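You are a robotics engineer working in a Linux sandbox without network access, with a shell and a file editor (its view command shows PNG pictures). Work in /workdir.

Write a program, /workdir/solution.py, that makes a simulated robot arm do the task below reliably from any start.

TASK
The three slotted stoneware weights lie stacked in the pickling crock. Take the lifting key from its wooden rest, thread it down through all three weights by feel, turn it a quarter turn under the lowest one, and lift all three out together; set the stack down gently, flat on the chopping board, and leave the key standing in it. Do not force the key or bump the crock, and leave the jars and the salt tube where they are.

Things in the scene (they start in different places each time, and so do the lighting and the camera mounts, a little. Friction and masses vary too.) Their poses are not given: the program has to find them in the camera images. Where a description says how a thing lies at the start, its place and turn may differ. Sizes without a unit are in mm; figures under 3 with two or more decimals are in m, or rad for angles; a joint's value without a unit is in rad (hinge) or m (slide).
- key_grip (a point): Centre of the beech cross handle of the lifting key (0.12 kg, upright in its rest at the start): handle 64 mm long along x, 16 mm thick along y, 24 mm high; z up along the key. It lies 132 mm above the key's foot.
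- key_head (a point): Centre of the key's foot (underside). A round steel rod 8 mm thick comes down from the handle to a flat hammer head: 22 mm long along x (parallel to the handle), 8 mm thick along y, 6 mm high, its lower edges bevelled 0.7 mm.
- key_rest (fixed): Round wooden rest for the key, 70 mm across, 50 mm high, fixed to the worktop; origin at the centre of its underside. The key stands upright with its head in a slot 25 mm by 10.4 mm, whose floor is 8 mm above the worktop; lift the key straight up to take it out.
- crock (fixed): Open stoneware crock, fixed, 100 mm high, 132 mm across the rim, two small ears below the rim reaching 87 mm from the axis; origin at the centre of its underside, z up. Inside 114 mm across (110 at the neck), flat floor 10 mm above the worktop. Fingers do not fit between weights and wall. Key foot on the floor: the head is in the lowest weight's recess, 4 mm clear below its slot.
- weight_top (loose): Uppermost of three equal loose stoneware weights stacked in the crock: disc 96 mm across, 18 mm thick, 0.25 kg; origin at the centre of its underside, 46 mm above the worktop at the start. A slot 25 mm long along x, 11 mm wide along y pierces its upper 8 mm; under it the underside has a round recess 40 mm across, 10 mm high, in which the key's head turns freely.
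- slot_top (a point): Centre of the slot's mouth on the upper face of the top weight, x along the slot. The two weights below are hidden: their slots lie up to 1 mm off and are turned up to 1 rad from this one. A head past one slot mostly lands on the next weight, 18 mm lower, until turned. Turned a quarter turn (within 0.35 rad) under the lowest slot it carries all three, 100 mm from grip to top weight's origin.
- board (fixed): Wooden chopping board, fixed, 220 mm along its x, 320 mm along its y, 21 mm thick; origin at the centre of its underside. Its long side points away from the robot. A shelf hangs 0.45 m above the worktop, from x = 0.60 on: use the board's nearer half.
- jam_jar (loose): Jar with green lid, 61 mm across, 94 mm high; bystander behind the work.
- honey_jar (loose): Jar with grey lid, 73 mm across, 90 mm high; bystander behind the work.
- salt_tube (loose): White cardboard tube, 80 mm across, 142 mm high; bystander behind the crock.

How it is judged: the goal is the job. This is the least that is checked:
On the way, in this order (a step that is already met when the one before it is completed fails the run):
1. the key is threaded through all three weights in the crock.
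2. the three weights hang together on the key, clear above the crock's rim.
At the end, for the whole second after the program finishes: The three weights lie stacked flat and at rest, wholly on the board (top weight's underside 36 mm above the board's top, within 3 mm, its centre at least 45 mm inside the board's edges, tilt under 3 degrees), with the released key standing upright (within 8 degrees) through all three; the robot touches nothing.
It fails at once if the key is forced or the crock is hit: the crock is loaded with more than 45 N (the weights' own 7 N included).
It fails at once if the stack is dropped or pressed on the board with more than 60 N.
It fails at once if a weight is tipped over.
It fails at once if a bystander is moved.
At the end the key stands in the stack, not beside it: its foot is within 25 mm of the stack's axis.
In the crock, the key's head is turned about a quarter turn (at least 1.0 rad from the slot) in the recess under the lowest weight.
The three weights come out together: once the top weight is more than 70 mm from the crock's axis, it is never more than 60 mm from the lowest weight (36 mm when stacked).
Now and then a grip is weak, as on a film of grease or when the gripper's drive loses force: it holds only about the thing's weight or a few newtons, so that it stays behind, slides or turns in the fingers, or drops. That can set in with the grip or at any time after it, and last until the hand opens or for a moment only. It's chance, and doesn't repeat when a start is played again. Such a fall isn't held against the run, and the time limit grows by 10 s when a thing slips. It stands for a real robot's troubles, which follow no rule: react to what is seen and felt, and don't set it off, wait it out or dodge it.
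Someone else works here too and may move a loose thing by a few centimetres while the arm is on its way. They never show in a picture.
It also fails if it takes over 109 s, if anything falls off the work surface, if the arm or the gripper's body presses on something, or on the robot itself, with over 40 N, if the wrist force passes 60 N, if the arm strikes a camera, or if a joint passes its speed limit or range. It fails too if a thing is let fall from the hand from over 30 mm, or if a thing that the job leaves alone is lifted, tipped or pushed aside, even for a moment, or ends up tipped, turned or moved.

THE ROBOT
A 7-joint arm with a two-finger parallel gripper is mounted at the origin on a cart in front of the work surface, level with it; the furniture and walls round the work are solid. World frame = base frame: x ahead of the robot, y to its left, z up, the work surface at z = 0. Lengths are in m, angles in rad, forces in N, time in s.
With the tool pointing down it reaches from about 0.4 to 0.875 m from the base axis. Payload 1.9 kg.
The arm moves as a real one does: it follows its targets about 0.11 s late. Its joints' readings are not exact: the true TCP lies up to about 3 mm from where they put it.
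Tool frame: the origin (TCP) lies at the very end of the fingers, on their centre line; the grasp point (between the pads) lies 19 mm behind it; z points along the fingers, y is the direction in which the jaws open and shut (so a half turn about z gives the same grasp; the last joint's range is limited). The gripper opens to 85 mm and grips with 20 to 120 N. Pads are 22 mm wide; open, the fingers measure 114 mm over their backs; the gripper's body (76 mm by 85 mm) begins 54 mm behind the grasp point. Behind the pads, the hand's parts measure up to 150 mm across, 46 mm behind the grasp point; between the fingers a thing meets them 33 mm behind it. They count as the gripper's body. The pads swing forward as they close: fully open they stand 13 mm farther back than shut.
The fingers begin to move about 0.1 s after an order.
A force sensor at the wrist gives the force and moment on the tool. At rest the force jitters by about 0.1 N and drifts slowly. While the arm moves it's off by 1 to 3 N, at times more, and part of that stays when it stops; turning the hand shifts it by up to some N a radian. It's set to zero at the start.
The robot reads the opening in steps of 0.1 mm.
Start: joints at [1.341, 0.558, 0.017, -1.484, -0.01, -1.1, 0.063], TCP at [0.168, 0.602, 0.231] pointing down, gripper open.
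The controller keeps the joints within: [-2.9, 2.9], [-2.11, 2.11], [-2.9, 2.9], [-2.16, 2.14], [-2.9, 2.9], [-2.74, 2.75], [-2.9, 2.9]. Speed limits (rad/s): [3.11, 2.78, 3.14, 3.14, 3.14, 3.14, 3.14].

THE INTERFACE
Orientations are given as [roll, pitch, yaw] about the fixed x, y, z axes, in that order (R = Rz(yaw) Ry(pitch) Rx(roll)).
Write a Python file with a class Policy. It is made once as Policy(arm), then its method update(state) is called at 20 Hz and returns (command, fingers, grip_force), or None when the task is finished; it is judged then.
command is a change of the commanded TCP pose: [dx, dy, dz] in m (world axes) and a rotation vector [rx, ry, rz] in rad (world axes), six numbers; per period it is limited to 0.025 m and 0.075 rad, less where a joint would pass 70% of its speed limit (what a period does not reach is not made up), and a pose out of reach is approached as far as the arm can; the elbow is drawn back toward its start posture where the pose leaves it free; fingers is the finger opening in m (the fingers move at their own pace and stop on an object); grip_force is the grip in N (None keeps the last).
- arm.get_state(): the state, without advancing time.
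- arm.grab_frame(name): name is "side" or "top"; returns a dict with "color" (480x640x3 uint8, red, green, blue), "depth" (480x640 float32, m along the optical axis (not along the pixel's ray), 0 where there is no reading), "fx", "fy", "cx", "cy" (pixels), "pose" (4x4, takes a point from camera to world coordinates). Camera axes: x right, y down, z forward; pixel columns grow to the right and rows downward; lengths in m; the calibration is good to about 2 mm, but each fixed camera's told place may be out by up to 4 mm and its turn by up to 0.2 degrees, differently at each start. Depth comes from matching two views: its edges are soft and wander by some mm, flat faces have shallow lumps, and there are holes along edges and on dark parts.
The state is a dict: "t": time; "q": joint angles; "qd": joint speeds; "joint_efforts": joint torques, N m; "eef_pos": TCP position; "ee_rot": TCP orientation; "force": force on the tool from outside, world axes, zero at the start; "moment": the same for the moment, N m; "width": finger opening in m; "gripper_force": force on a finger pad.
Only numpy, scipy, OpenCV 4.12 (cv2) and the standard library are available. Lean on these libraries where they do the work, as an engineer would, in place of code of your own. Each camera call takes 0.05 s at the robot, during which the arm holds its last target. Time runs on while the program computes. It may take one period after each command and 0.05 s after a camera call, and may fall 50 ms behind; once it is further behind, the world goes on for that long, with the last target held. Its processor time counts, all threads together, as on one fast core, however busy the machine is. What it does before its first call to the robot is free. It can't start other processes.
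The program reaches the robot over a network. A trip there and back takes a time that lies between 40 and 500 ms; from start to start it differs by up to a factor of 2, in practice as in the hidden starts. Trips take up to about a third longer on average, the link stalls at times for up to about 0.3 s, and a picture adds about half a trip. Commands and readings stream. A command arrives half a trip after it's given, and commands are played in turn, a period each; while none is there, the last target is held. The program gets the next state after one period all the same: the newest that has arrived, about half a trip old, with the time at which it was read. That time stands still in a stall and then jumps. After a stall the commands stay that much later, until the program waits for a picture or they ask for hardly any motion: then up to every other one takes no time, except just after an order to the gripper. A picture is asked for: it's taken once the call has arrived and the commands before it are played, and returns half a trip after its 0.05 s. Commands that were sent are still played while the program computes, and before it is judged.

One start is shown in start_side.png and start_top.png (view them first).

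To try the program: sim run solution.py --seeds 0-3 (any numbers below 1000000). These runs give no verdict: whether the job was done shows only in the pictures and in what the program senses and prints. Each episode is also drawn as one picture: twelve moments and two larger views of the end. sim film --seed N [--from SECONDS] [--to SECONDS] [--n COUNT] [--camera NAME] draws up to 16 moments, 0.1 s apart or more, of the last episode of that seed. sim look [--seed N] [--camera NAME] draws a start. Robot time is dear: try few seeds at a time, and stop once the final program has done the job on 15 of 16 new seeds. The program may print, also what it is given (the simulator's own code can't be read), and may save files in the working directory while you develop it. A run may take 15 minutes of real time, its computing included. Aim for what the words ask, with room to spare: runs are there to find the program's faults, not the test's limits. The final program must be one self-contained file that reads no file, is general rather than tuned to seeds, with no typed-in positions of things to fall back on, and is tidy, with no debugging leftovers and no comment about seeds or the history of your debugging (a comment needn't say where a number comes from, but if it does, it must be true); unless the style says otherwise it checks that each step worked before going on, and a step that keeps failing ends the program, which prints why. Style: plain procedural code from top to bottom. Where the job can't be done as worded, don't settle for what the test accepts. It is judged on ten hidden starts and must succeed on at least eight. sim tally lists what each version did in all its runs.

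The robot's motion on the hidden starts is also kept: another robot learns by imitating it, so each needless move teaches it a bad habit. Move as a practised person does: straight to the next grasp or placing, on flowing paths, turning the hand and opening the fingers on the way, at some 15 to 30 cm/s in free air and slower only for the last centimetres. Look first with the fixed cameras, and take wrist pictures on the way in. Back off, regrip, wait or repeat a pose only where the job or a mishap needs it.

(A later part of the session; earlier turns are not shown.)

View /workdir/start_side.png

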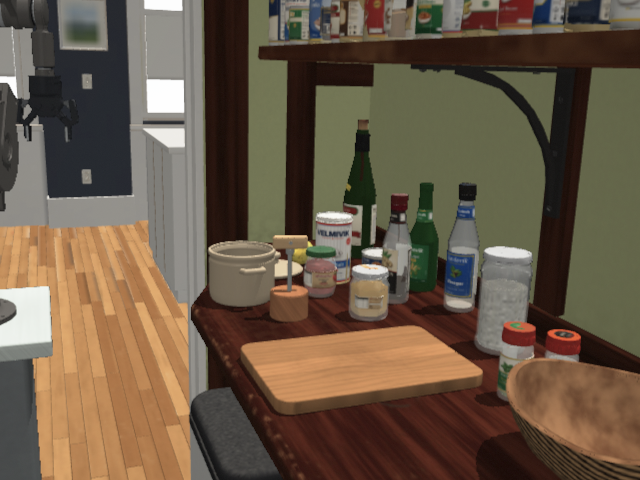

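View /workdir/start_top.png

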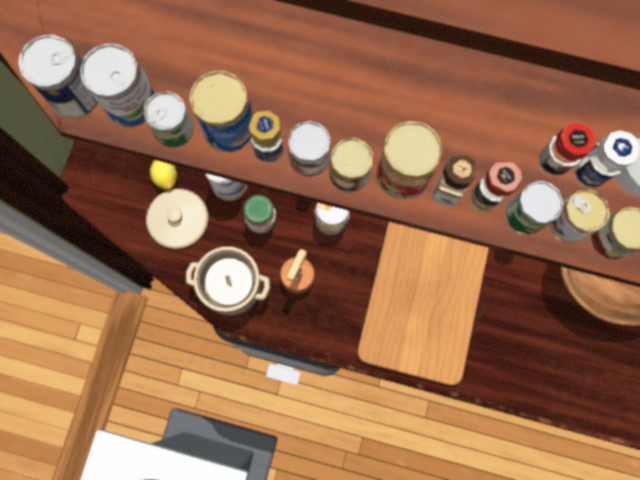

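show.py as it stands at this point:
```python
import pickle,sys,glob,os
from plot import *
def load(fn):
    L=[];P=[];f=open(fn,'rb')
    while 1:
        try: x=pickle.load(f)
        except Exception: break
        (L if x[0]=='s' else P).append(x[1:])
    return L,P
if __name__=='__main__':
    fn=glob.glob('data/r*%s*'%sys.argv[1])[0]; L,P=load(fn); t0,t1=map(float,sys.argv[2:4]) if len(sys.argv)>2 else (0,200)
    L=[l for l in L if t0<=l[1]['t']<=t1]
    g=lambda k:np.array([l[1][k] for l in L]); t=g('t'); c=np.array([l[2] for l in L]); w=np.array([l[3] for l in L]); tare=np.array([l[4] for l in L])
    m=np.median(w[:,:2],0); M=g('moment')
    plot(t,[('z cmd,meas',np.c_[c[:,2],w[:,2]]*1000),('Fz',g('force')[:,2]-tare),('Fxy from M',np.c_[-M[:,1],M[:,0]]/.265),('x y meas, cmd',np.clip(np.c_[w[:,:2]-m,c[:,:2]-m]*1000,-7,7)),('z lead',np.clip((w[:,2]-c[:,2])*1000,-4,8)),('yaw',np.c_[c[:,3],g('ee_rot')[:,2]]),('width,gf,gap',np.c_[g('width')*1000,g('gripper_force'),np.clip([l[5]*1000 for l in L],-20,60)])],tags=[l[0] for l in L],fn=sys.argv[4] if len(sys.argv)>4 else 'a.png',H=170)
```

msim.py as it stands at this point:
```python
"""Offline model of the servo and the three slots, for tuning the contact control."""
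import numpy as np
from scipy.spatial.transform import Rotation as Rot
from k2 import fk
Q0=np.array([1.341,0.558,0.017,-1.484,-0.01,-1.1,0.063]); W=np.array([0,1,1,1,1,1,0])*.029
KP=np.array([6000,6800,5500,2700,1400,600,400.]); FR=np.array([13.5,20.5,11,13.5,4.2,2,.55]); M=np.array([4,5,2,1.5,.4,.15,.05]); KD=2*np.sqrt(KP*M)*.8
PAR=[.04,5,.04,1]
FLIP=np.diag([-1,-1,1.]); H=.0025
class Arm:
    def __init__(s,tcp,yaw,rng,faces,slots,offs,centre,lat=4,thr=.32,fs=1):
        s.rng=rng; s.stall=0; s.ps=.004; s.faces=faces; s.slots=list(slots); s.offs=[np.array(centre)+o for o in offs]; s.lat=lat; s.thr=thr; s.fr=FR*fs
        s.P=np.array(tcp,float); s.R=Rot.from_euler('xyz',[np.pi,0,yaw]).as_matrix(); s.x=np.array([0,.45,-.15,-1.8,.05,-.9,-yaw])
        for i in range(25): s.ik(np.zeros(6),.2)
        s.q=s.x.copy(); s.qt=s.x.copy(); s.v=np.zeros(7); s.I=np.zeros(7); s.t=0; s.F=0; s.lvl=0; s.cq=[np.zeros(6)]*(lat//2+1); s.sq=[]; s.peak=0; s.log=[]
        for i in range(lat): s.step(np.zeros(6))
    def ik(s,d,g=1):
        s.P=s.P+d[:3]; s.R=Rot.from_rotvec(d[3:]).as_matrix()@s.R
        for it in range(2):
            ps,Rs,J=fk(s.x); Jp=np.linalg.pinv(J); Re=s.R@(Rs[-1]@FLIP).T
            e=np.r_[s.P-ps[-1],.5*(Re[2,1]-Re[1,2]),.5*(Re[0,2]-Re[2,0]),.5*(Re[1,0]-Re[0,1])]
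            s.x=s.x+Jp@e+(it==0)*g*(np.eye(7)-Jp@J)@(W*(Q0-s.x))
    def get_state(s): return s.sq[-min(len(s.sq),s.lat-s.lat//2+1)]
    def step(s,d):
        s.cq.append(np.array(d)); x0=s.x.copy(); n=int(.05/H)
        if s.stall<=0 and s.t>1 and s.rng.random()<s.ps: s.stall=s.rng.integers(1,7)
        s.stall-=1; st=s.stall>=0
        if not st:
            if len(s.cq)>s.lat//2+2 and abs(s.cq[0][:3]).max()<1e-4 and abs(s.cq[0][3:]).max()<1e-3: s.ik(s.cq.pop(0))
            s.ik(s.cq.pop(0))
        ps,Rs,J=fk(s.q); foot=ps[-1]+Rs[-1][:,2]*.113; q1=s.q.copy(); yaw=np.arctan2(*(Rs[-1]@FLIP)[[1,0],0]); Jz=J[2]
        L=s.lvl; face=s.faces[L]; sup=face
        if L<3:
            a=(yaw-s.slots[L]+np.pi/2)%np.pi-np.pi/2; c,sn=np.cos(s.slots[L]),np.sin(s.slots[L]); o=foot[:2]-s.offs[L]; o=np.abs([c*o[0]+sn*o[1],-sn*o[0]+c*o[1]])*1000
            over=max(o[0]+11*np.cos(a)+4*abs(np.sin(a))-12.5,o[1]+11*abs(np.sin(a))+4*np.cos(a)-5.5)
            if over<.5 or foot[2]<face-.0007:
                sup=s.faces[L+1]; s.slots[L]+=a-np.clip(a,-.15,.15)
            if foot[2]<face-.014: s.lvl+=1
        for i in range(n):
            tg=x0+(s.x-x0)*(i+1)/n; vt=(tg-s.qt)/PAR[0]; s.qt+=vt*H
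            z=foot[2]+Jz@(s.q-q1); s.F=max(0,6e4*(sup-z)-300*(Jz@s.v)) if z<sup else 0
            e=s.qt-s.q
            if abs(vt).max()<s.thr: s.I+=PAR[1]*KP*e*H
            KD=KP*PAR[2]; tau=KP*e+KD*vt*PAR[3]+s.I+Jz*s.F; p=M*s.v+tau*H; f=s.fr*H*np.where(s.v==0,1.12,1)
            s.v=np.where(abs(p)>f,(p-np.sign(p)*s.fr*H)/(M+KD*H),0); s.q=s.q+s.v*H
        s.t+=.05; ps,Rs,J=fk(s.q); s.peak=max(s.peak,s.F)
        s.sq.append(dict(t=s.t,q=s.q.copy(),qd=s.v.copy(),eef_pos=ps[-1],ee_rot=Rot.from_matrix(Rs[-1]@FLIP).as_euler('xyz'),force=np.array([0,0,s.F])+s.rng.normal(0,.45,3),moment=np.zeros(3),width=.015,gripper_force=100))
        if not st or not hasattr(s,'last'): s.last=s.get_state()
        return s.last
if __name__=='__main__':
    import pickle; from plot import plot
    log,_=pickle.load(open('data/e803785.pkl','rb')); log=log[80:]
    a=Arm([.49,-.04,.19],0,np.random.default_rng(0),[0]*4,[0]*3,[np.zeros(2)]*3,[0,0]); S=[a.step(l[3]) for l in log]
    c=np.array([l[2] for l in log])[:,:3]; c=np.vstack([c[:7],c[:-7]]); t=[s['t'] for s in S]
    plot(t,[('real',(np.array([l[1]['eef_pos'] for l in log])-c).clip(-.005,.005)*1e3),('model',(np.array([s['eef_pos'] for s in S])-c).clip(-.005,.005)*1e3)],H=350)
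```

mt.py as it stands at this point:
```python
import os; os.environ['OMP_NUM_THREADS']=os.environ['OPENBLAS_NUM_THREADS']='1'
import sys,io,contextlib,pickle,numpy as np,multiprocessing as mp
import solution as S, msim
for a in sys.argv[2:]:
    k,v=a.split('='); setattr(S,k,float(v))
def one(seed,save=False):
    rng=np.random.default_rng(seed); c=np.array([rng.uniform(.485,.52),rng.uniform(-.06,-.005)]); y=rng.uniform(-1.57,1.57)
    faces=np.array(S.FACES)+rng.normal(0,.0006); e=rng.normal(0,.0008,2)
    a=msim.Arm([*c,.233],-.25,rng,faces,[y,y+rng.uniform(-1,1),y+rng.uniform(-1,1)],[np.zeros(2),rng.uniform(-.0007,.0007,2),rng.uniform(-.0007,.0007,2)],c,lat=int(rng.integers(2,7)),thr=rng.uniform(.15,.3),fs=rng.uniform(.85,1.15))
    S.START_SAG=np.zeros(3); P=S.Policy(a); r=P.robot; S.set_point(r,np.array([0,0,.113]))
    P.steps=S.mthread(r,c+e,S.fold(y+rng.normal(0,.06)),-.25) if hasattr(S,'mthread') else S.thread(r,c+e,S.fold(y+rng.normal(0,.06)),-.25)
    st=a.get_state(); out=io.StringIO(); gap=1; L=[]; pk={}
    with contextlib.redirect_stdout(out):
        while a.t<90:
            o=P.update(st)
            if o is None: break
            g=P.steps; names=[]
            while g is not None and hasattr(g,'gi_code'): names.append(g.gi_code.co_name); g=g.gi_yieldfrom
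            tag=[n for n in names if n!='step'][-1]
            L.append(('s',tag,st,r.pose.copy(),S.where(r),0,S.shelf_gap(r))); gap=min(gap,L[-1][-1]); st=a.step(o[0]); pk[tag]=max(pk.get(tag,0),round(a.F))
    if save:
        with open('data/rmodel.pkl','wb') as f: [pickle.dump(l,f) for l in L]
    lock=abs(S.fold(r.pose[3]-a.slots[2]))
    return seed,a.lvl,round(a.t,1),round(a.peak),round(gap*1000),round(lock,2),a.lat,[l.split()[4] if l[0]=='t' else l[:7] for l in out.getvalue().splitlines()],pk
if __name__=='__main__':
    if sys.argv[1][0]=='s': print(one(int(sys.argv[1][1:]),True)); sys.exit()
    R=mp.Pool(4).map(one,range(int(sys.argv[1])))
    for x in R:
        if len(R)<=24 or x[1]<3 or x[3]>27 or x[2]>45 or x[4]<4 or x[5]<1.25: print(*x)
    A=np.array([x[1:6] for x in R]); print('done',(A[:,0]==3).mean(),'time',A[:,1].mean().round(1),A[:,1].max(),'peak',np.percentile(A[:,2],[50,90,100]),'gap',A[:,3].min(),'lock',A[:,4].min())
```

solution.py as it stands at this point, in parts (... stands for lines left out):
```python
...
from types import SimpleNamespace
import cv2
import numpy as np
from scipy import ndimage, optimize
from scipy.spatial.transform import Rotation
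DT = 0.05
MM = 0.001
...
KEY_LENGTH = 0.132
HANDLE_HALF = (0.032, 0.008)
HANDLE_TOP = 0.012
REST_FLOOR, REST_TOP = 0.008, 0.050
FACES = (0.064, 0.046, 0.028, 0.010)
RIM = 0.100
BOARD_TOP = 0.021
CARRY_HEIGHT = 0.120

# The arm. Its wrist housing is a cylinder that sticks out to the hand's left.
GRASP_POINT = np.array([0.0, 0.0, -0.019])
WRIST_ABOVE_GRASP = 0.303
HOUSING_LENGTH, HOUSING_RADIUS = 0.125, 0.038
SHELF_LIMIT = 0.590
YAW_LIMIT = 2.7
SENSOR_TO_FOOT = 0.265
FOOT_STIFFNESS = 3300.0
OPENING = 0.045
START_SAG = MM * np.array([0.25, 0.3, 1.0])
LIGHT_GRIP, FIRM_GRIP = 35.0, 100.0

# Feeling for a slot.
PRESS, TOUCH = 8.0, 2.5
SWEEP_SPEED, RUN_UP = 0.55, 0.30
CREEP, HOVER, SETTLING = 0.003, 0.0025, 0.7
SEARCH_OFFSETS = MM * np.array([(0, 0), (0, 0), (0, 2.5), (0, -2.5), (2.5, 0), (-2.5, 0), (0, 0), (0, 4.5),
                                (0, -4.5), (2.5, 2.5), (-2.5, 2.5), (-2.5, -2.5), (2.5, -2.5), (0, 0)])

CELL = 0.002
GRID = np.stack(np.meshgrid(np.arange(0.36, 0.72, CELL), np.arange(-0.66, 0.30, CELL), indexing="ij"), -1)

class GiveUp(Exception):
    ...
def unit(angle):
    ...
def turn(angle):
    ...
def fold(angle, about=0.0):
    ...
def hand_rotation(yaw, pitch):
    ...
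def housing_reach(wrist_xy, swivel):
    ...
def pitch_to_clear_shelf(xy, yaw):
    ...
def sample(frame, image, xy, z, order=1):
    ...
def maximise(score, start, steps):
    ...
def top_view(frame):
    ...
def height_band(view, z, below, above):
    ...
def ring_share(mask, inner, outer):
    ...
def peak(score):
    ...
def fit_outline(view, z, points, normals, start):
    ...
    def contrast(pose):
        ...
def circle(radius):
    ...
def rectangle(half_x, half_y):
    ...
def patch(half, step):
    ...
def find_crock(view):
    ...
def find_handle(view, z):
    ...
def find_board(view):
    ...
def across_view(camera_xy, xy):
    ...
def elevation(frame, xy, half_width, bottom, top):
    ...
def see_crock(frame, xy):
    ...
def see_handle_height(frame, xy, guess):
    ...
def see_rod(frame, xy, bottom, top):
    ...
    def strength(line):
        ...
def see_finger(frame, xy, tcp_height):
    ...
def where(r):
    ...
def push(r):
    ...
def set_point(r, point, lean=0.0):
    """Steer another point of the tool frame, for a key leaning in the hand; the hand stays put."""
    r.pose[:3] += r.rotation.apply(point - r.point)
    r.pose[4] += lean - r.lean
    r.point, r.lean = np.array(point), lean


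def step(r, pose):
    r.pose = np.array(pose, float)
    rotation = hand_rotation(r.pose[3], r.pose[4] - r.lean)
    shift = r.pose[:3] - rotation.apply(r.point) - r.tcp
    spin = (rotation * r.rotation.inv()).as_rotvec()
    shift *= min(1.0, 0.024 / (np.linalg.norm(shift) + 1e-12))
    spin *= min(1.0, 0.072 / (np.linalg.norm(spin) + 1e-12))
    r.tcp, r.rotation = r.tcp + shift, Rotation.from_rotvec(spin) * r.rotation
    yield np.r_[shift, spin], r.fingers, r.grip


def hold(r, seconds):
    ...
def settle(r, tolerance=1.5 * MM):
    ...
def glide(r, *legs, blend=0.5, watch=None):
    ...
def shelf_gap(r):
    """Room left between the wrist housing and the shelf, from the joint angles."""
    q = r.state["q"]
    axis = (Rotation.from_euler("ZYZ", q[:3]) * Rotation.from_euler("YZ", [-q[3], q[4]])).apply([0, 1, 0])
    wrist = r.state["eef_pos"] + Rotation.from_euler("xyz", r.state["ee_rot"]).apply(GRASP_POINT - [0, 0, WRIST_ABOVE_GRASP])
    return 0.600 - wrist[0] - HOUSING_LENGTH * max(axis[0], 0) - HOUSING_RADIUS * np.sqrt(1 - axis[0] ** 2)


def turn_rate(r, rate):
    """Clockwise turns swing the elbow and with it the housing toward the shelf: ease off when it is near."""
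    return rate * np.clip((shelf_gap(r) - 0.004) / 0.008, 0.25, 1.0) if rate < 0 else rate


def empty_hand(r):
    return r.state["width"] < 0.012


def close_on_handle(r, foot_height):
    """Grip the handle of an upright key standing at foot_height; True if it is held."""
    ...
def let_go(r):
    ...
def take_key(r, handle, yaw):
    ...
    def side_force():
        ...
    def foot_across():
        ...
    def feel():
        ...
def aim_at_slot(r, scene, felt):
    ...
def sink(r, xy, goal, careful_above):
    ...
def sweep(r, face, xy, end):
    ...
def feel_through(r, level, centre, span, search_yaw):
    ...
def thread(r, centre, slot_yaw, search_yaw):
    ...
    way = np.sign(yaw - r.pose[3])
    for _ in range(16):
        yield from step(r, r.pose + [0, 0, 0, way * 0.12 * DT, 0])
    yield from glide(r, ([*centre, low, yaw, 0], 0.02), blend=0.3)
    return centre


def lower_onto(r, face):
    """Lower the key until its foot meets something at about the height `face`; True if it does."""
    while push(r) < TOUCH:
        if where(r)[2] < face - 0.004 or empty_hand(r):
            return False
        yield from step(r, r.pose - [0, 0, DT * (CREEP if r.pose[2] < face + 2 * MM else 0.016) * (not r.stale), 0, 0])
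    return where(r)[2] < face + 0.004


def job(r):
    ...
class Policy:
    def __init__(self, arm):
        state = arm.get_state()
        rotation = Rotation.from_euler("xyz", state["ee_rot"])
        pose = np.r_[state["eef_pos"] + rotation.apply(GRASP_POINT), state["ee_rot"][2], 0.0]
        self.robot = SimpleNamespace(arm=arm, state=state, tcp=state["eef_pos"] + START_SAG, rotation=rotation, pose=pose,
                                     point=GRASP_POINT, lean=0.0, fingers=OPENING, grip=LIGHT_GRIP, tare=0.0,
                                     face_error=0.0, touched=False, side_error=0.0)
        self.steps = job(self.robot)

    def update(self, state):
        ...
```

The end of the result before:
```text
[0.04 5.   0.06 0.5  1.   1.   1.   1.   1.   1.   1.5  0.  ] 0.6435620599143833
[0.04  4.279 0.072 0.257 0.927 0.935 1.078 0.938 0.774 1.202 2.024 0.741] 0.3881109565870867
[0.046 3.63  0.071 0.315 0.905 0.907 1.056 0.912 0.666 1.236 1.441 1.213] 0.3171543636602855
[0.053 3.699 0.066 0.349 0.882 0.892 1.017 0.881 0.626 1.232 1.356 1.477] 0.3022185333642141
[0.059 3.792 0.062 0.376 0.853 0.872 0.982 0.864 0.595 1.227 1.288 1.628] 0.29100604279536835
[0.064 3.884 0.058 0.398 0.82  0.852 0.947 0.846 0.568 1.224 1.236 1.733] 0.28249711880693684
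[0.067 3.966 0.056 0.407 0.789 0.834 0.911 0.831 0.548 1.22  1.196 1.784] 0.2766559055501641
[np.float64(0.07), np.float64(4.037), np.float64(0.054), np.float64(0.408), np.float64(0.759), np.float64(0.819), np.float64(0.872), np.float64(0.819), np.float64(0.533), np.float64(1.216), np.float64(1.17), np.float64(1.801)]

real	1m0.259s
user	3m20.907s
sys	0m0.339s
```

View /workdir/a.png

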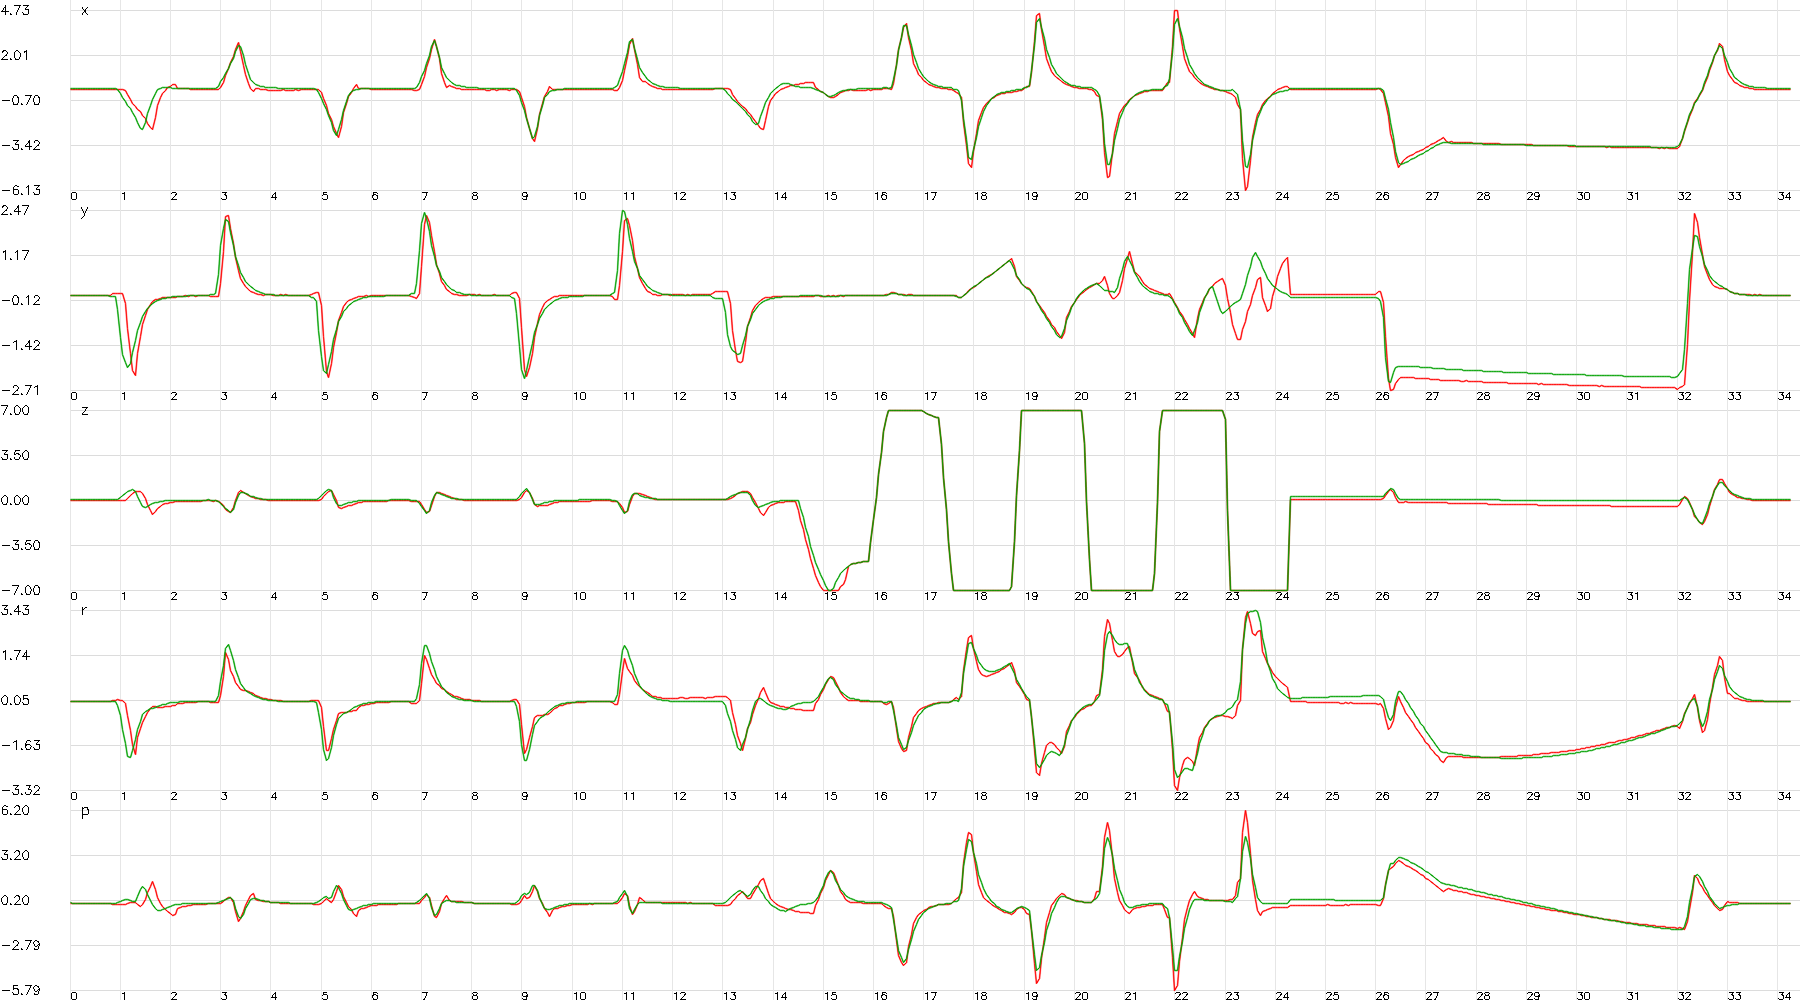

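```bash
cd /workdir; python3 - <<'E'
s=open('msim.py').read()
s=s.replace("PAR=[.04,5,.04,1]","KP=KP*[.759,.819,.872,.819,.533,1.216,1]\nPAR=[.07,4.04,.054,.41]")
open('msim.py','w').write(s)
s=open('mt.py').read()
s=s.replace("thr=rng.uniform(.15,.3),fs=rng.uniform(.85,1.15)","thr=rng.uniform(.31,.34),fs=rng.uniform(.88,1.12,7)").replace("S.START_SAG=np.zeros(3); P=S.Policy(a); r=P.robot;","S.START_SAG=np.zeros(3); P=S.Policy(a); r=P.robot; r.home=msim.Q0;")
s=s.replace("x[2]>45","x[2]>40")
open('mt.py','w').write(s)

s=open('solution.py').read()
a=s.index("def step(r, pose)"); b=s.index("def hold(")
s=s[:a]+'''def kinematics(q):
    """TCP position and rotation, Jacobian and axis of the wrist housing at the joint angles q."""
    frame, origin, axes, origins = np.eye(3), np.zeros(3), [], []
    for link, axis, angle in zip(LINKS, JOINT_AXES, q):
        origin = origin + frame @ link
        frame = frame @ cv2.Rodrigues(axis * angle)[0]
        axes.append(frame @ axis)
        origins.append(origin)
    jacobian = np.hstack([np.cross(axes, origin - np.array(origins)), axes]).T
    return origin, Rotation.from_matrix(frame * [-1, -1, 1]), jacobian, -axes[5]


def twist(tcp, rotation, from_tcp, from_rotation):
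    return np.r_[tcp - from_tcp, (rotation * from_rotation.inv()).as_rotvec()]


def step(r, pose):
    """Command one period's motion to `pose`, leading each joint by what its dry friction holds it back.

    A joint that reverses sticks for some millimetres of tool travel, more than the slots' clearance.
    So the controller's joint targets, their friction and the servos' integrators are followed here.
    """
    r.pose = np.array(pose, float)
    rotation = hand_rotation(r.pose[3], r.pose[4] - r.lean)
    tcp = r.pose[:3] - rotation.apply(r.point)
    model_tcp, model_rotation, jacobian, _ = kinematics(r.targets)
    inverse, elbow = np.linalg.pinv(jacobian), np.linalg.svd(jacobian)[2][-1]
    drift = elbow @ (ELBOW_PULL * (r.home - r.targets))
    move = inverse @ twist(tcp, rotation, *r.wanted)

    def friction(swivel):
        return np.clip(r.friction + 20 * (move + swivel * elbow), -STICTION, STICTION)

    def lead(swivel):
        return friction(swivel) - r.integral
    swivel = optimize.brentq(lambda s: s + elbow @ (lead(s) - r.lead) - drift, -0.3, 0.3, xtol=1e-6)
    r.lead, r.friction, r.wanted = lead(swivel), friction(swivel), (tcp, rotation)
    if abs(move + swivel * elbow).max() < INTEGRATE_BELOW * DT:
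        r.integral = r.integral + INTEGRATE_GAIN * r.lead

    command = twist(tcp, rotation, *r.sent) + jacobian @ r.lead
    command /= max(1.0, np.linalg.norm(command[:3]) / 0.024, np.linalg.norm(command[3:]) / 0.074)
    r.sent = r.sent[0] + command[:3], Rotation.from_rotvec(command[3:]) * r.sent[1]
    r.targets = r.targets + inverse @ twist(*r.sent, model_tcp, model_rotation) + drift * elbow
    yield command, r.fingers, r.grip


'''+s[b:]
s=s.replace("r.pose[:3] += r.rotation.apply(point - r.point)","r.pose[:3] += r.wanted[1].apply(point - r.point)")
s=s.replace("tcp=state[\"eef_pos\"] + START_SAG, rotation=rotation, pose=pose,","""sent=(state["eef_pos"] + START_SAG, rotation), wanted=(state["eef_pos"], rotation), pose=pose,
                                     home=state["q"].copy(), targets=state["q"].copy(), friction=np.zeros(7), integral=np.zeros(7), lead=np.zeros(7),""")
s=s.replace("GRASP_POINT = np","""LINKS = np.array([(0, 0, 0.3014), (0, 0.09, 0), (0, 0, 0.5098), (0, -0.0698, 0), (0, 0, 0.3957), (0, -0.054, 0), (0, 0, 0.3224)])
JOINT_AXES = np.array([(0, 0, 1), (0, 1, 0), (0, 0, 1), (0, -1, 0), (0, 0, 1), (0, -1, 0), (0, 0, 1)], float)
ELBOW_PULL = 0.029 * np.array([0, 1, 1, 1, 1, 1, 0])
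STICTION = 0.001 * np.array([2.8, 3.5, 2.2, 5.8, 5.2, 2.7, 1.4])
INTEGRATE_BELOW, INTEGRATE_GAIN = 0.32, 0.18
GRASP_POINT = np""",1)
s=s.replace("""    q = r.state["q"]
    axis = (Rotation.from_euler("ZYZ", q[:3]) * Rotation.from_euler("YZ", [-q[3], q[4]])).apply([0, 1, 0])
""","""    axis = kinematics(r.state["q"])[3]
""")
a=s.index("def turn_rate"); b=s.index("def empty_hand"); s=s[:a]+s[b:]
a=s.index("def sink("); b=s.index("def lower_onto")
s=s[:a]+'''def sink(r, xy, face, next_face):
    """Lower the key through a slot in `face` to the next face; creep while it is near either. False if it is stopped."""
    while push(r) < TOUCH and not empty_hand(r) and r.pose[2] > next_face - 3 * MM:
        pose, height = r.pose.copy(), where(r)[2]
        near = height > face - 1.3 * MM or pose[2] < next_face + 1.2 * MM or height - pose[2] > 9 * MM
        if not r.stale:
            pose[2] -= DT * (CREEP if near else 0.018)
            pose[:2] += np.clip(xy - pose[:2], -0.2 * MM, 0.2 * MM)
        yield from step(r, pose)


def feel_through(r, level, centre, span, search_yaw):
    """Turn the key to and fro on FACES[level] under a light press until it drops; return where the slot is."""
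    ends = np.clip(sorted(span, key=lambda end: -abs(end - r.pose[3])), -YAW_LIMIT, YAW_LIMIT)
    passes = 0
    while where(r)[2] > FACES[level] + r.face_error - 0.009:
        surface, entry = where(r)[2], where(r)[:2]
        while where(r)[2] > surface - DROP or push(r) > TOUCH:
            if empty_hand(r):
                return None
            force, pose = push(r), r.pose.copy()
            if force > TOUCH:
                surface, entry = surface + 0.2 * (where(r)[2] - surface), where(r)[:2]
            if not r.stale:
                pose[2] += PRESS_GAIN * (force - PRESS + 2 * max(force - 2 * PRESS, 0)) if force > TOUCH else -DT * CREEP
            way = np.sign(ends[passes % 2] - pose[3])
            pose[3] += way * SWEEP_SPEED * DT
            if way * (ends[passes % 2] - pose[3]) <= 0:
                ends[passes % 2] = np.clip(ends[passes % 2] + 0.06 * way, -YAW_LIMIT, YAW_LIMIT)
                passes += 1
                if passes == len(SEARCH_OFFSETS):
                    raise GiveUp("the key finds no way through weight %d" % (level + 1))
            target = centre + turn(search_yaw) @ SEARCH_OFFSETS[passes]
            pose[:2] += np.clip(target - pose[:2], -0.3 * MM, 0.3 * MM)
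            yield from step(r, pose)
        r.face_error = surface - FACES[level]
        entry = entry if passes > 1 else (entry + centre) / 2
        yield from sink(r, entry, surface, FACES[level + 1] + r.face_error)
    print("through", level, round(r.state["t"], 1), "tries", passes, np.round((entry - centre) * 1000, 1), round(r.pose[3], 2), round(r.face_error * 1000, 1))
    return entry


def thread(r, centre, slot_yaw, search_yaw):
    yield from glide(r, ([*centre, FACES[0] + 0.015, slot_yaw, 0], 0.08), ([*centre, FACES[0] + 0.003, slot_yaw, 0], 0.02), blend=0.3)
    for level in range(3):
        reach = 1.1 if level else 0.25
        if push(r) < TOUCH:
            yield from sink(r, centre, FACES[level] + r.face_error - 0.7 * MM, FACES[level + 1] + r.face_error)
        if where(r)[2] > FACES[level] + r.face_error - 0.009:
            centre = yield from feel_through(r, level, centre, (slot_yaw + reach, slot_yaw - reach), search_yaw)
        if level == 0:
            slot_yaw = r.pose[3]
    yaw = r.pose[3] + (np.pi / 2 if r.pose[3] < 0.45 else -np.pi / 2)
    low = where(r)[2] + 1.5 * MM
    yield from glide(r, ([*centre, low, r.pose[3], 0], 0.05), ([*centre, low, yaw, 0], 0.02), blend=0.3)
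    return centre


'''+s[b:]
s=s.replace("SWEEP_SPEED, RUN_UP = 0.55, 0.30\nCREEP, HOVER, SETTLING = 0.003, 0.0025, 0.7","SWEEP_SPEED, CREEP, DROP, PRESS_GAIN = 0.5, 0.003, 0.0005, 1.2e-5")
open('solution.py','w').write(s)
E
time python3 mt.py 24; python3 mt.py s0; python3 show.py model
```

View /workdir/a.png

```text
0 2 74.9 42 18 0.93 3 ['0', 'Stopped'] {'glide': 0, 'sink': 9, 'feel_through': 42}
1 3 50.5 71 34 1.42 6 ['8', '0'] {'glide': 71, 'sink': 60, 'feel_through': 43}
2 3 67.1 103 36 1.37 5 ['2', '9'] {'glide': 103, 'sink': 53, 'feel_through': 43}
3 3 17.4 51 43 1.55 4 ['1'] {'glide': 28, 'sink': 13, 'feel_through': 51}
4 3 45.3 66 23 1.47 6 ['7', '0'] {'glide': 66, 'sink': 44, 'feel_through': 44}
5 2 76.2 33 20 0.62 3 ['Stopped'] {'glide': 0, 'sink': 10, 'feel_through': 33}
6 3 35.6 69 31 1.43 4 ['5', '0'] {'glide': 69, 'sink': 38, 'feel_through': 49}
7 3 74.1 92 32 1.28 5 ['12', '0'] {'glide': 92, 'sink': 32, 'feel_through': 45}
8 3 11.1 20 57 1.45 2 ['0', '0'] {'glide': 20, 'sink': 9, 'feel_through': 19}
9 3 72.8 34 14 1.42 5 ['0', '11'] {'glide': 20, 'sink': 14, 'feel_through': 34}
10 3 21.8 38 18 1.5 5 ['2', '0'] {'glide': 30, 'sink': 15, 'feel_through': 38}
11 3 45.9 56 41 1.43 4 ['2', '6'] {'glide': 56, 'sink': 12, 'feel_through': 46}
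12 3 46.6 59 41 1.42 4 ['1', '7'] {'glide': 59, 'sink': 50, 'feel_through': 42}
13 3 15.0 71 33 1.43 6 ['0', '0'] {'glide': 71, 'sink': 44, 'feel_through': 46}
14 1 75.0 41 20 1.33 2 ['0', 'Stopped'] {'glide': 0, 'sink': 6, 'feel_through': 41}
15 3 35.5 57 29 1.42 2 ['0', '5'] {'glide': 57, 'sink': 5, 'feel_through': 43}
16 3 22.0 40 30 1.51 4 ['2'] {'glide': 13, 'sink': 15, 'feel_through': 40}
17 3 13.8 45 19 1.52 5 ['0'] {'glide': 39, 'sink': 11, 'feel_through': 45}
18 3 13.6 43 51 1.43 5 ['0', '0'] {'glide': 38, 'sink': 15, 'feel_through': 43}
19 3 48.5 59 38 1.43 5 ['0', '7'] {'glide': 59, 'sink': 11, 'feel_through': 31}
20 3 19.6 42 44 1.42 5 ['1', '1'] {'glide': 34, 'sink': 18, 'feel_through': 42}
21 3 50.8 80 19 1.32 4 ['4', '4'] {'glide': 80, 'sink': 37, 'feel_through': 50}
22 3 65.1 91 28 1.42 3 ['10', '0'] {'glide': 91, 'sink': 37, 'feel_through': 69}
23 3 24.9 30 31 1.43 4 ['1', '1', '1'] {'glide': 15, 'sink': 25, 'feel_through': 30}
done 0.875 time 42.6 76.2 peak [ 53.5  87.7 103. ] gap 14.0 lock 0.62
(0, 2, 74.9, 42, 18, np.float64(0.93), 3, ['0', 'Stopped'], {'glide': 0, 'sink': 9, 'feel_through': 42})

real	0m21.331s
user	1m15.655s
sys	0m0.346s
```

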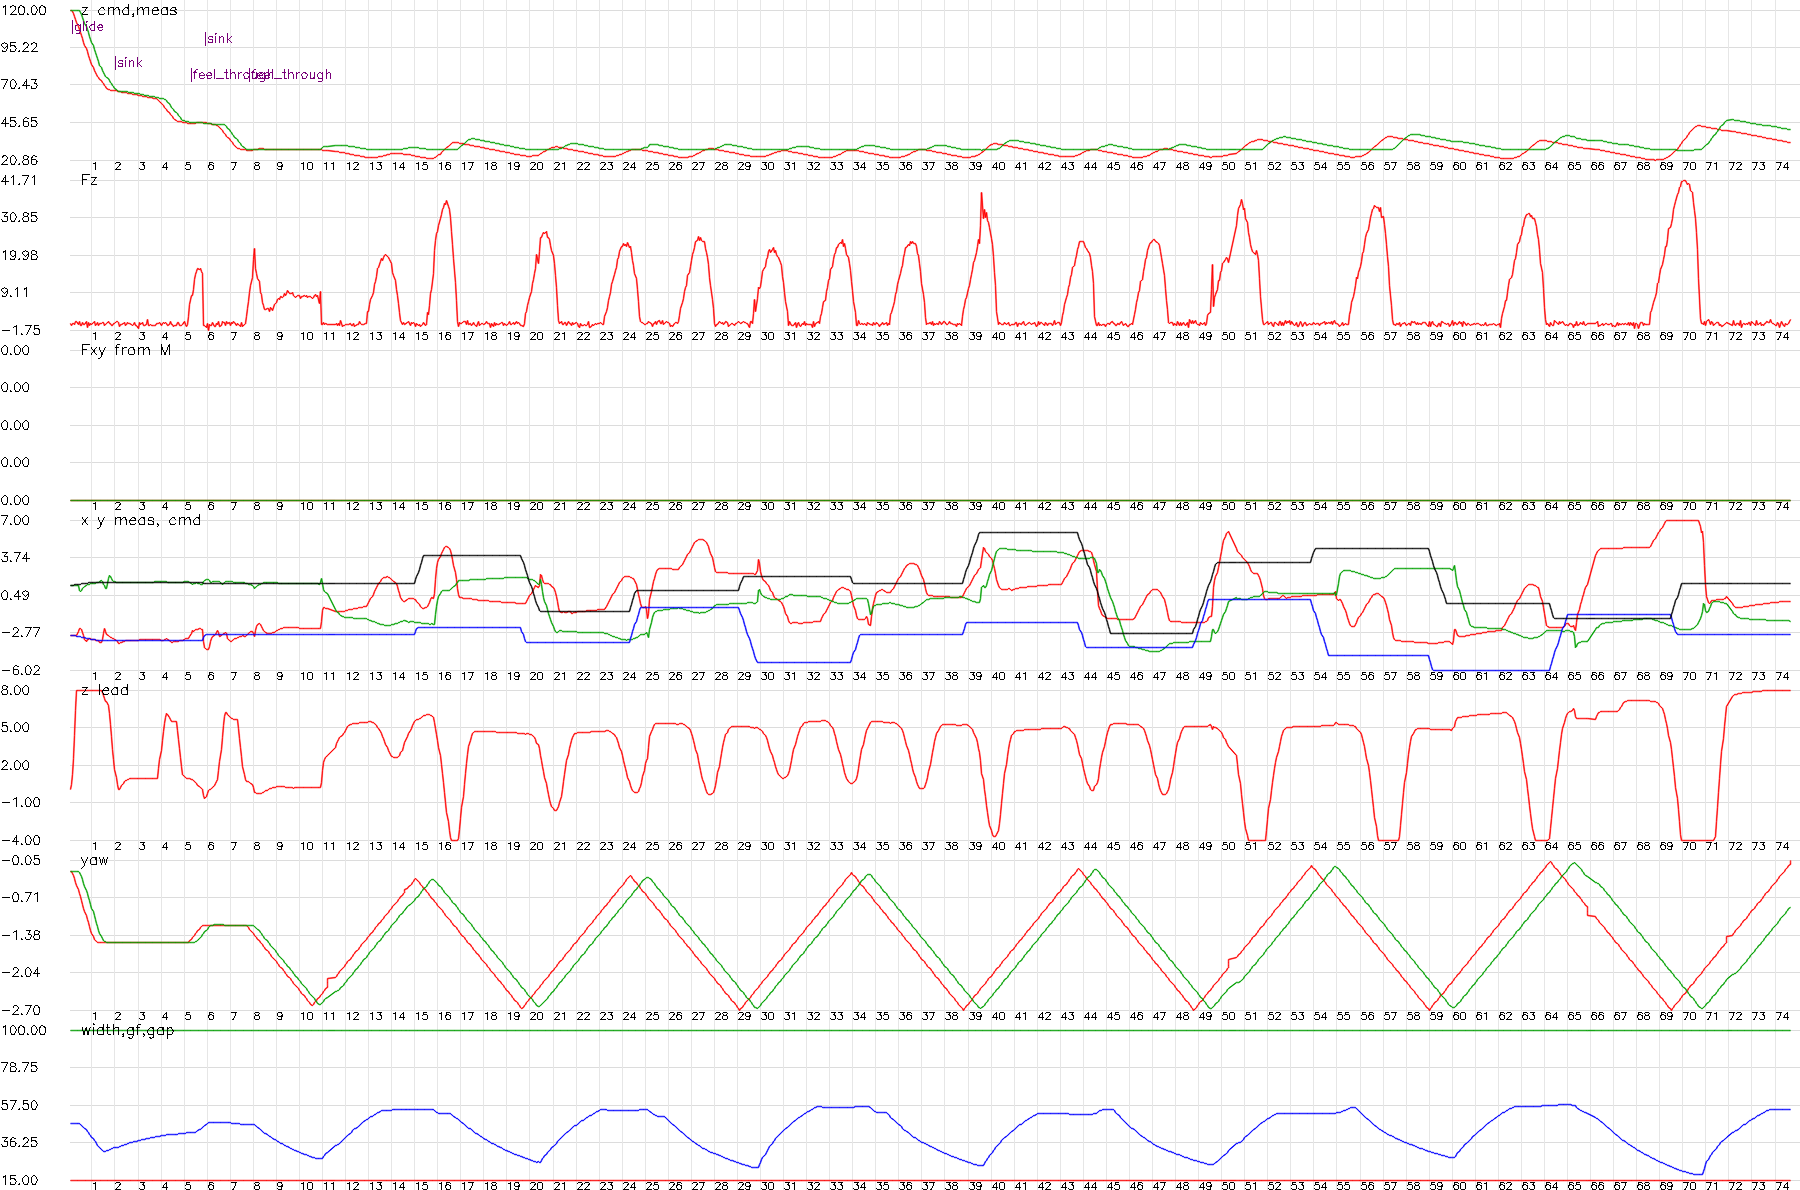

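```bash
cd /workdir; python3 - <<'E'
s=open('msim.py').read()
a=s.index("        if not st:\n"); b=s.index("        ps,Rs,J=fk(s.q); foot")
s=s[:a]+'''        s.held=s.held+1 if st else 0
        ready=len(s.cq)-(s.lat//2+1)-s.held
        if ready>1 and abs(s.cq[0][:3]).max()<5e-5 and abs(s.cq[0][3:]).max()<5e-4: s.ik(s.cq.pop(0))
        if ready>0: s.ik(s.cq.pop(0))
'''+s[b:]
s=s.replace("s.stall=0;","s.stall=0; s.held=0;").replace("s.ps=.004","s.ps=.005")
open('msim.py','w').write(s)
s=open('solution.py').read()
s=s.replace("        return friction(swivel) - r.integral\n","        return friction(swivel) - r.press * jacobian[2] / SERVO_STIFFNESS - r.integral\n")
s=s.replace("INTEGRATE_BELOW, INT","SERVO_STIFFNESS = np.array([4600, 5600, 4800, 2200, 750, 730, 400])\nINTEGRATE_BELOW, INT",1).replace("tare=0.0,","tare=0.0, press=0.0,")
a=s.index("def sink("); b=s.index("def lower_onto")
s=s[:a]+'''def sink(r, xy, face, goal):
    """Lower the key through a slot in `face` to the height `goal`, creeping near `face` and beyond `goal`."""
    while push(r) < TOUCH and not empty_hand(r) and where(r)[2] > goal[1] + 0.4 * MM:
        pose, height = r.pose.copy(), where(r)[2]
        speed, ahead = (CREEP, AHEAD) if height > face - 1.3 * MM or pose[2] <= goal[0] else (0.02, 9 * MM)
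        pose[2] = max(pose[2] - np.clip(pose[2] - height + ahead, 0, speed * DT), goal[0] if pose[2] > goal[0] else goal[1])
        pose[:2] += np.clip(xy - pose[:2], -0.2 * MM, 0.2 * MM)
        r.press *= 0.8
        yield from step(r, pose)


def depth_below(r, level):
    nxt = FACES[level + 1] + r.face_error
    return (nxt + 1.5 * MM, nxt + 1.5 * MM) if level == 2 else (nxt + 1.0 * MM, nxt - 3 * MM)


def feel_through(r, level, centre, span, search_yaw):
    """Turn the key to and fro on FACES[level] under a light press until it drops; return where the slot is."""
    ends = np.clip(sorted(span, key=lambda end: -abs(end - r.pose[3])), -YAW_LIMIT, YAW_LIMIT)
    passes = 0
    while where(r)[2] > FACES[level] + r.face_error - 0.009:
        surface, entry = where(r)[2], where(r)[:2]
        turning, rate, waited = 0.0, 0.0, 0.0
        while where(r)[2] > surface - DROP or push(r) > TOUCH:
            if empty_hand(r):
                return None
            force, pose = push(r), r.pose.copy()
            if force > TOUCH:
                surface, entry = surface + 0.3 * (where(r)[2] - surface), where(r)[:2]
            else:
                force -= 5500 * max(where(r)[2] - surface, 0)
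            if not r.stale and waited > WAIT:
                r.press += PRESS_GAIN * (PRESS - force)
            if waited == 0:
                r.press = PRESS0
            way = np.sign(ends[passes % 2] - pose[3])
            turning, waited = turning + DT, waited + DT
            rate += np.clip(way * (SWEEP_SPEED if turning > EASE else 0.28) - rate, -0.2, 0.2)
            pose[2], pose[3] = surface, pose[3] + rate * DT
            if way * (ends[passes % 2] - pose[3]) <= 0:
                ends[passes % 2] = np.clip(ends[passes % 2] + 0.06 * way, -YAW_LIMIT, YAW_LIMIT)
                passes, turning = passes + 1, 0.0
                if passes == len(SEARCH_OFFSETS):
                    raise GiveUp("the key finds no way through weight %d" % (level + 1))
            target = centre + turn(search_yaw) @ SEARCH_OFFSETS[passes]
            pose[:2] += np.clip(target - pose[:2], -0.3 * MM, 0.3 * MM)
            yield from step(r, pose)
        r.face_error = surface - FACES[level]
        r.pose[2], r.press = min(where(r)[2], surface - 1.2 * MM), r.press - PRESS
        entry = entry if passes > 1 else (entry + centre) / 2
        yield from sink(r, entry, surface, depth_below(r, level))
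    print("through", level, round(r.state["t"], 1), "tries", passes, np.round((entry - centre) * 1000, 1), round(r.pose[3], 2), round(r.face_error * 1000, 1))
    return entry


def thread(r, centre, slot_yaw, search_yaw):
    yield from glide(r, ([*centre, FACES[0] + 0.015, slot_yaw, 0], 0.08), ([*centre, FACES[0] + 0.002, slot_yaw, 0], 0.02), blend=0.3)
    for level in range(3):
        reach = 1.1 if level else 0.25
        if push(r) < TOUCH:
            yield from sink(r, centre, FACES[level] + r.face_error - 0.7 * MM, depth_below(r, level))
        if where(r)[2] > FACES[level] + r.face_error - 0.009:
            centre = yield from feel_through(r, level, centre, (slot_yaw + reach, slot_yaw - reach), search_yaw)
        if level == 0:
            slot_yaw = r.pose[3]
    yaw = r.pose[3] + (np.pi / 2 if r.pose[3] < 0.45 else -np.pi / 2)
    yield from glide(r, ([*centre, r.pose[2], yaw, 0], 0.02), blend=0.5)
    return centre


'''+s[b:]
s=s.replace("0.5, 0.003, 0.0005, 1.2e-5","0.5, 0.004, 0.0005, 0.06\nAHEAD, WAIT, PRESS0, EASE = 0.0014, 0.4, 2.0, 0.7")
open('solution.py','w').write(s)
E
time python3 mt.py 24; python3 mt.py s0; python3 show.py model
```

View /workdir/a.png

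```text
0 3 11.1 14 31 1.43 3 ['0'] {'glide': 0, 'sink': 8, 'feel_through': 14}
1 3 21.8 24 42 1.42 6 ['1', '0'] {'glide': 0, 'sink': 17, 'feel_through': 24}
2 2 90.0 56 31 0.92 5 ['12'] {'glide': 0, 'sink': 56, 'feel_through': 47}
3 3 19.1 25 44 1.43 4 ['1'] {'glide': 0, 'sink': 6, 'feel_through': 25}
4 3 40.2 21 12 1.43 6 ['1', '4'] {'glide': 0, 'sink': 13, 'feel_through': 21}
5 3 22.2 20 26 1.46 3 ['1', '1'] {'glide': 0, 'sink': 11, 'feel_through': 20}
6 3 46.9 32 26 1.43 4 ['0', '6'] {'glide': 0, 'sink': 8, 'feel_through': 32}
7 3 22.9 19 34 1.43 5 ['2', '0'] {'glide': 0, 'sink': 10, 'feel_through': 19}
8 3 14.9 18 55 1.53 2 ['1'] {'glide': 0, 'sink': 4, 'feel_through': 18}
9 3 12.7 27 14 1.56 5 ['0'] {'glide': 0, 'sink': 14, 'feel_through': 27}
10 3 14.8 45 13 1.42 5 ['0', '0'] {'glide': 0, 'sink': 45, 'feel_through': 22}
11 3 17.8 26 47 1.54 4 ['1', '0'] {'glide': 0, 'sink': 12, 'feel_through': 26}
12 2 84.4 31 39 1.0 4 ['0', 'Stopped'] {'glide': 0, 'sink': 12, 'feel_through': 31}
13 3 19.9 25 26 1.42 6 ['0', '1'] {'glide': 0, 'sink': 10, 'feel_through': 25}
14 3 17.2 38 14 1.43 2 ['1', '0', '0'] {'glide': 0, 'sink': 34, 'feel_through': 38}
15 3 14.5 48 36 1.43 2 ['0', '0'] {'glide': 0, 'sink': 5, 'feel_through': 48}
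16 3 45.2 40 29 1.43 4 ['6', '0'] {'glide': 0, 'sink': 22, 'feel_through': 40}
17 3 37.0 30 17 1.43 5 ['0', '4'] {'glide': 0, 'sink': 15, 'feel_through': 30}
18 3 48.2 45 38 1.43 5 ['6', '0'] {'glide': 0, 'sink': 20, 'feel_through': 45}
19 3 15.0 47 49 1.42 5 ['0', '0'] {'glide': 0, 'sink': 38, 'feel_through': 47}
20 3 17.4 28 46 1.48 5 ['0', '0'] {'glide': 0, 'sink': 15, 'feel_through': 28}
21 3 24.7 21 24 1.43 4 ['1', '1'] {'glide': 0, 'sink': 8, 'feel_through': 21}
22 1 80.8 34 29 1.13 3 ['Stopped'] {'glide': 0, 'sink': 14, 'feel_through': 34}
23 3 18.4 25 31 1.55 4 ['0', '1', '0'] {'glide': 0, 'sink': 12, 'feel_through': 25}
done 0.875 time 31.5 90.0 peak [27.5 46.4 56. ] gap 12.0 lock 0.92
(0, 3, 11.1, 14, 31, np.float64(1.43), 3, ['0'], {'glide': 0, 'sink': 8, 'feel_through': 14})

real	0m21.795s
user	1m5.222s
sys	0m0.270s
```

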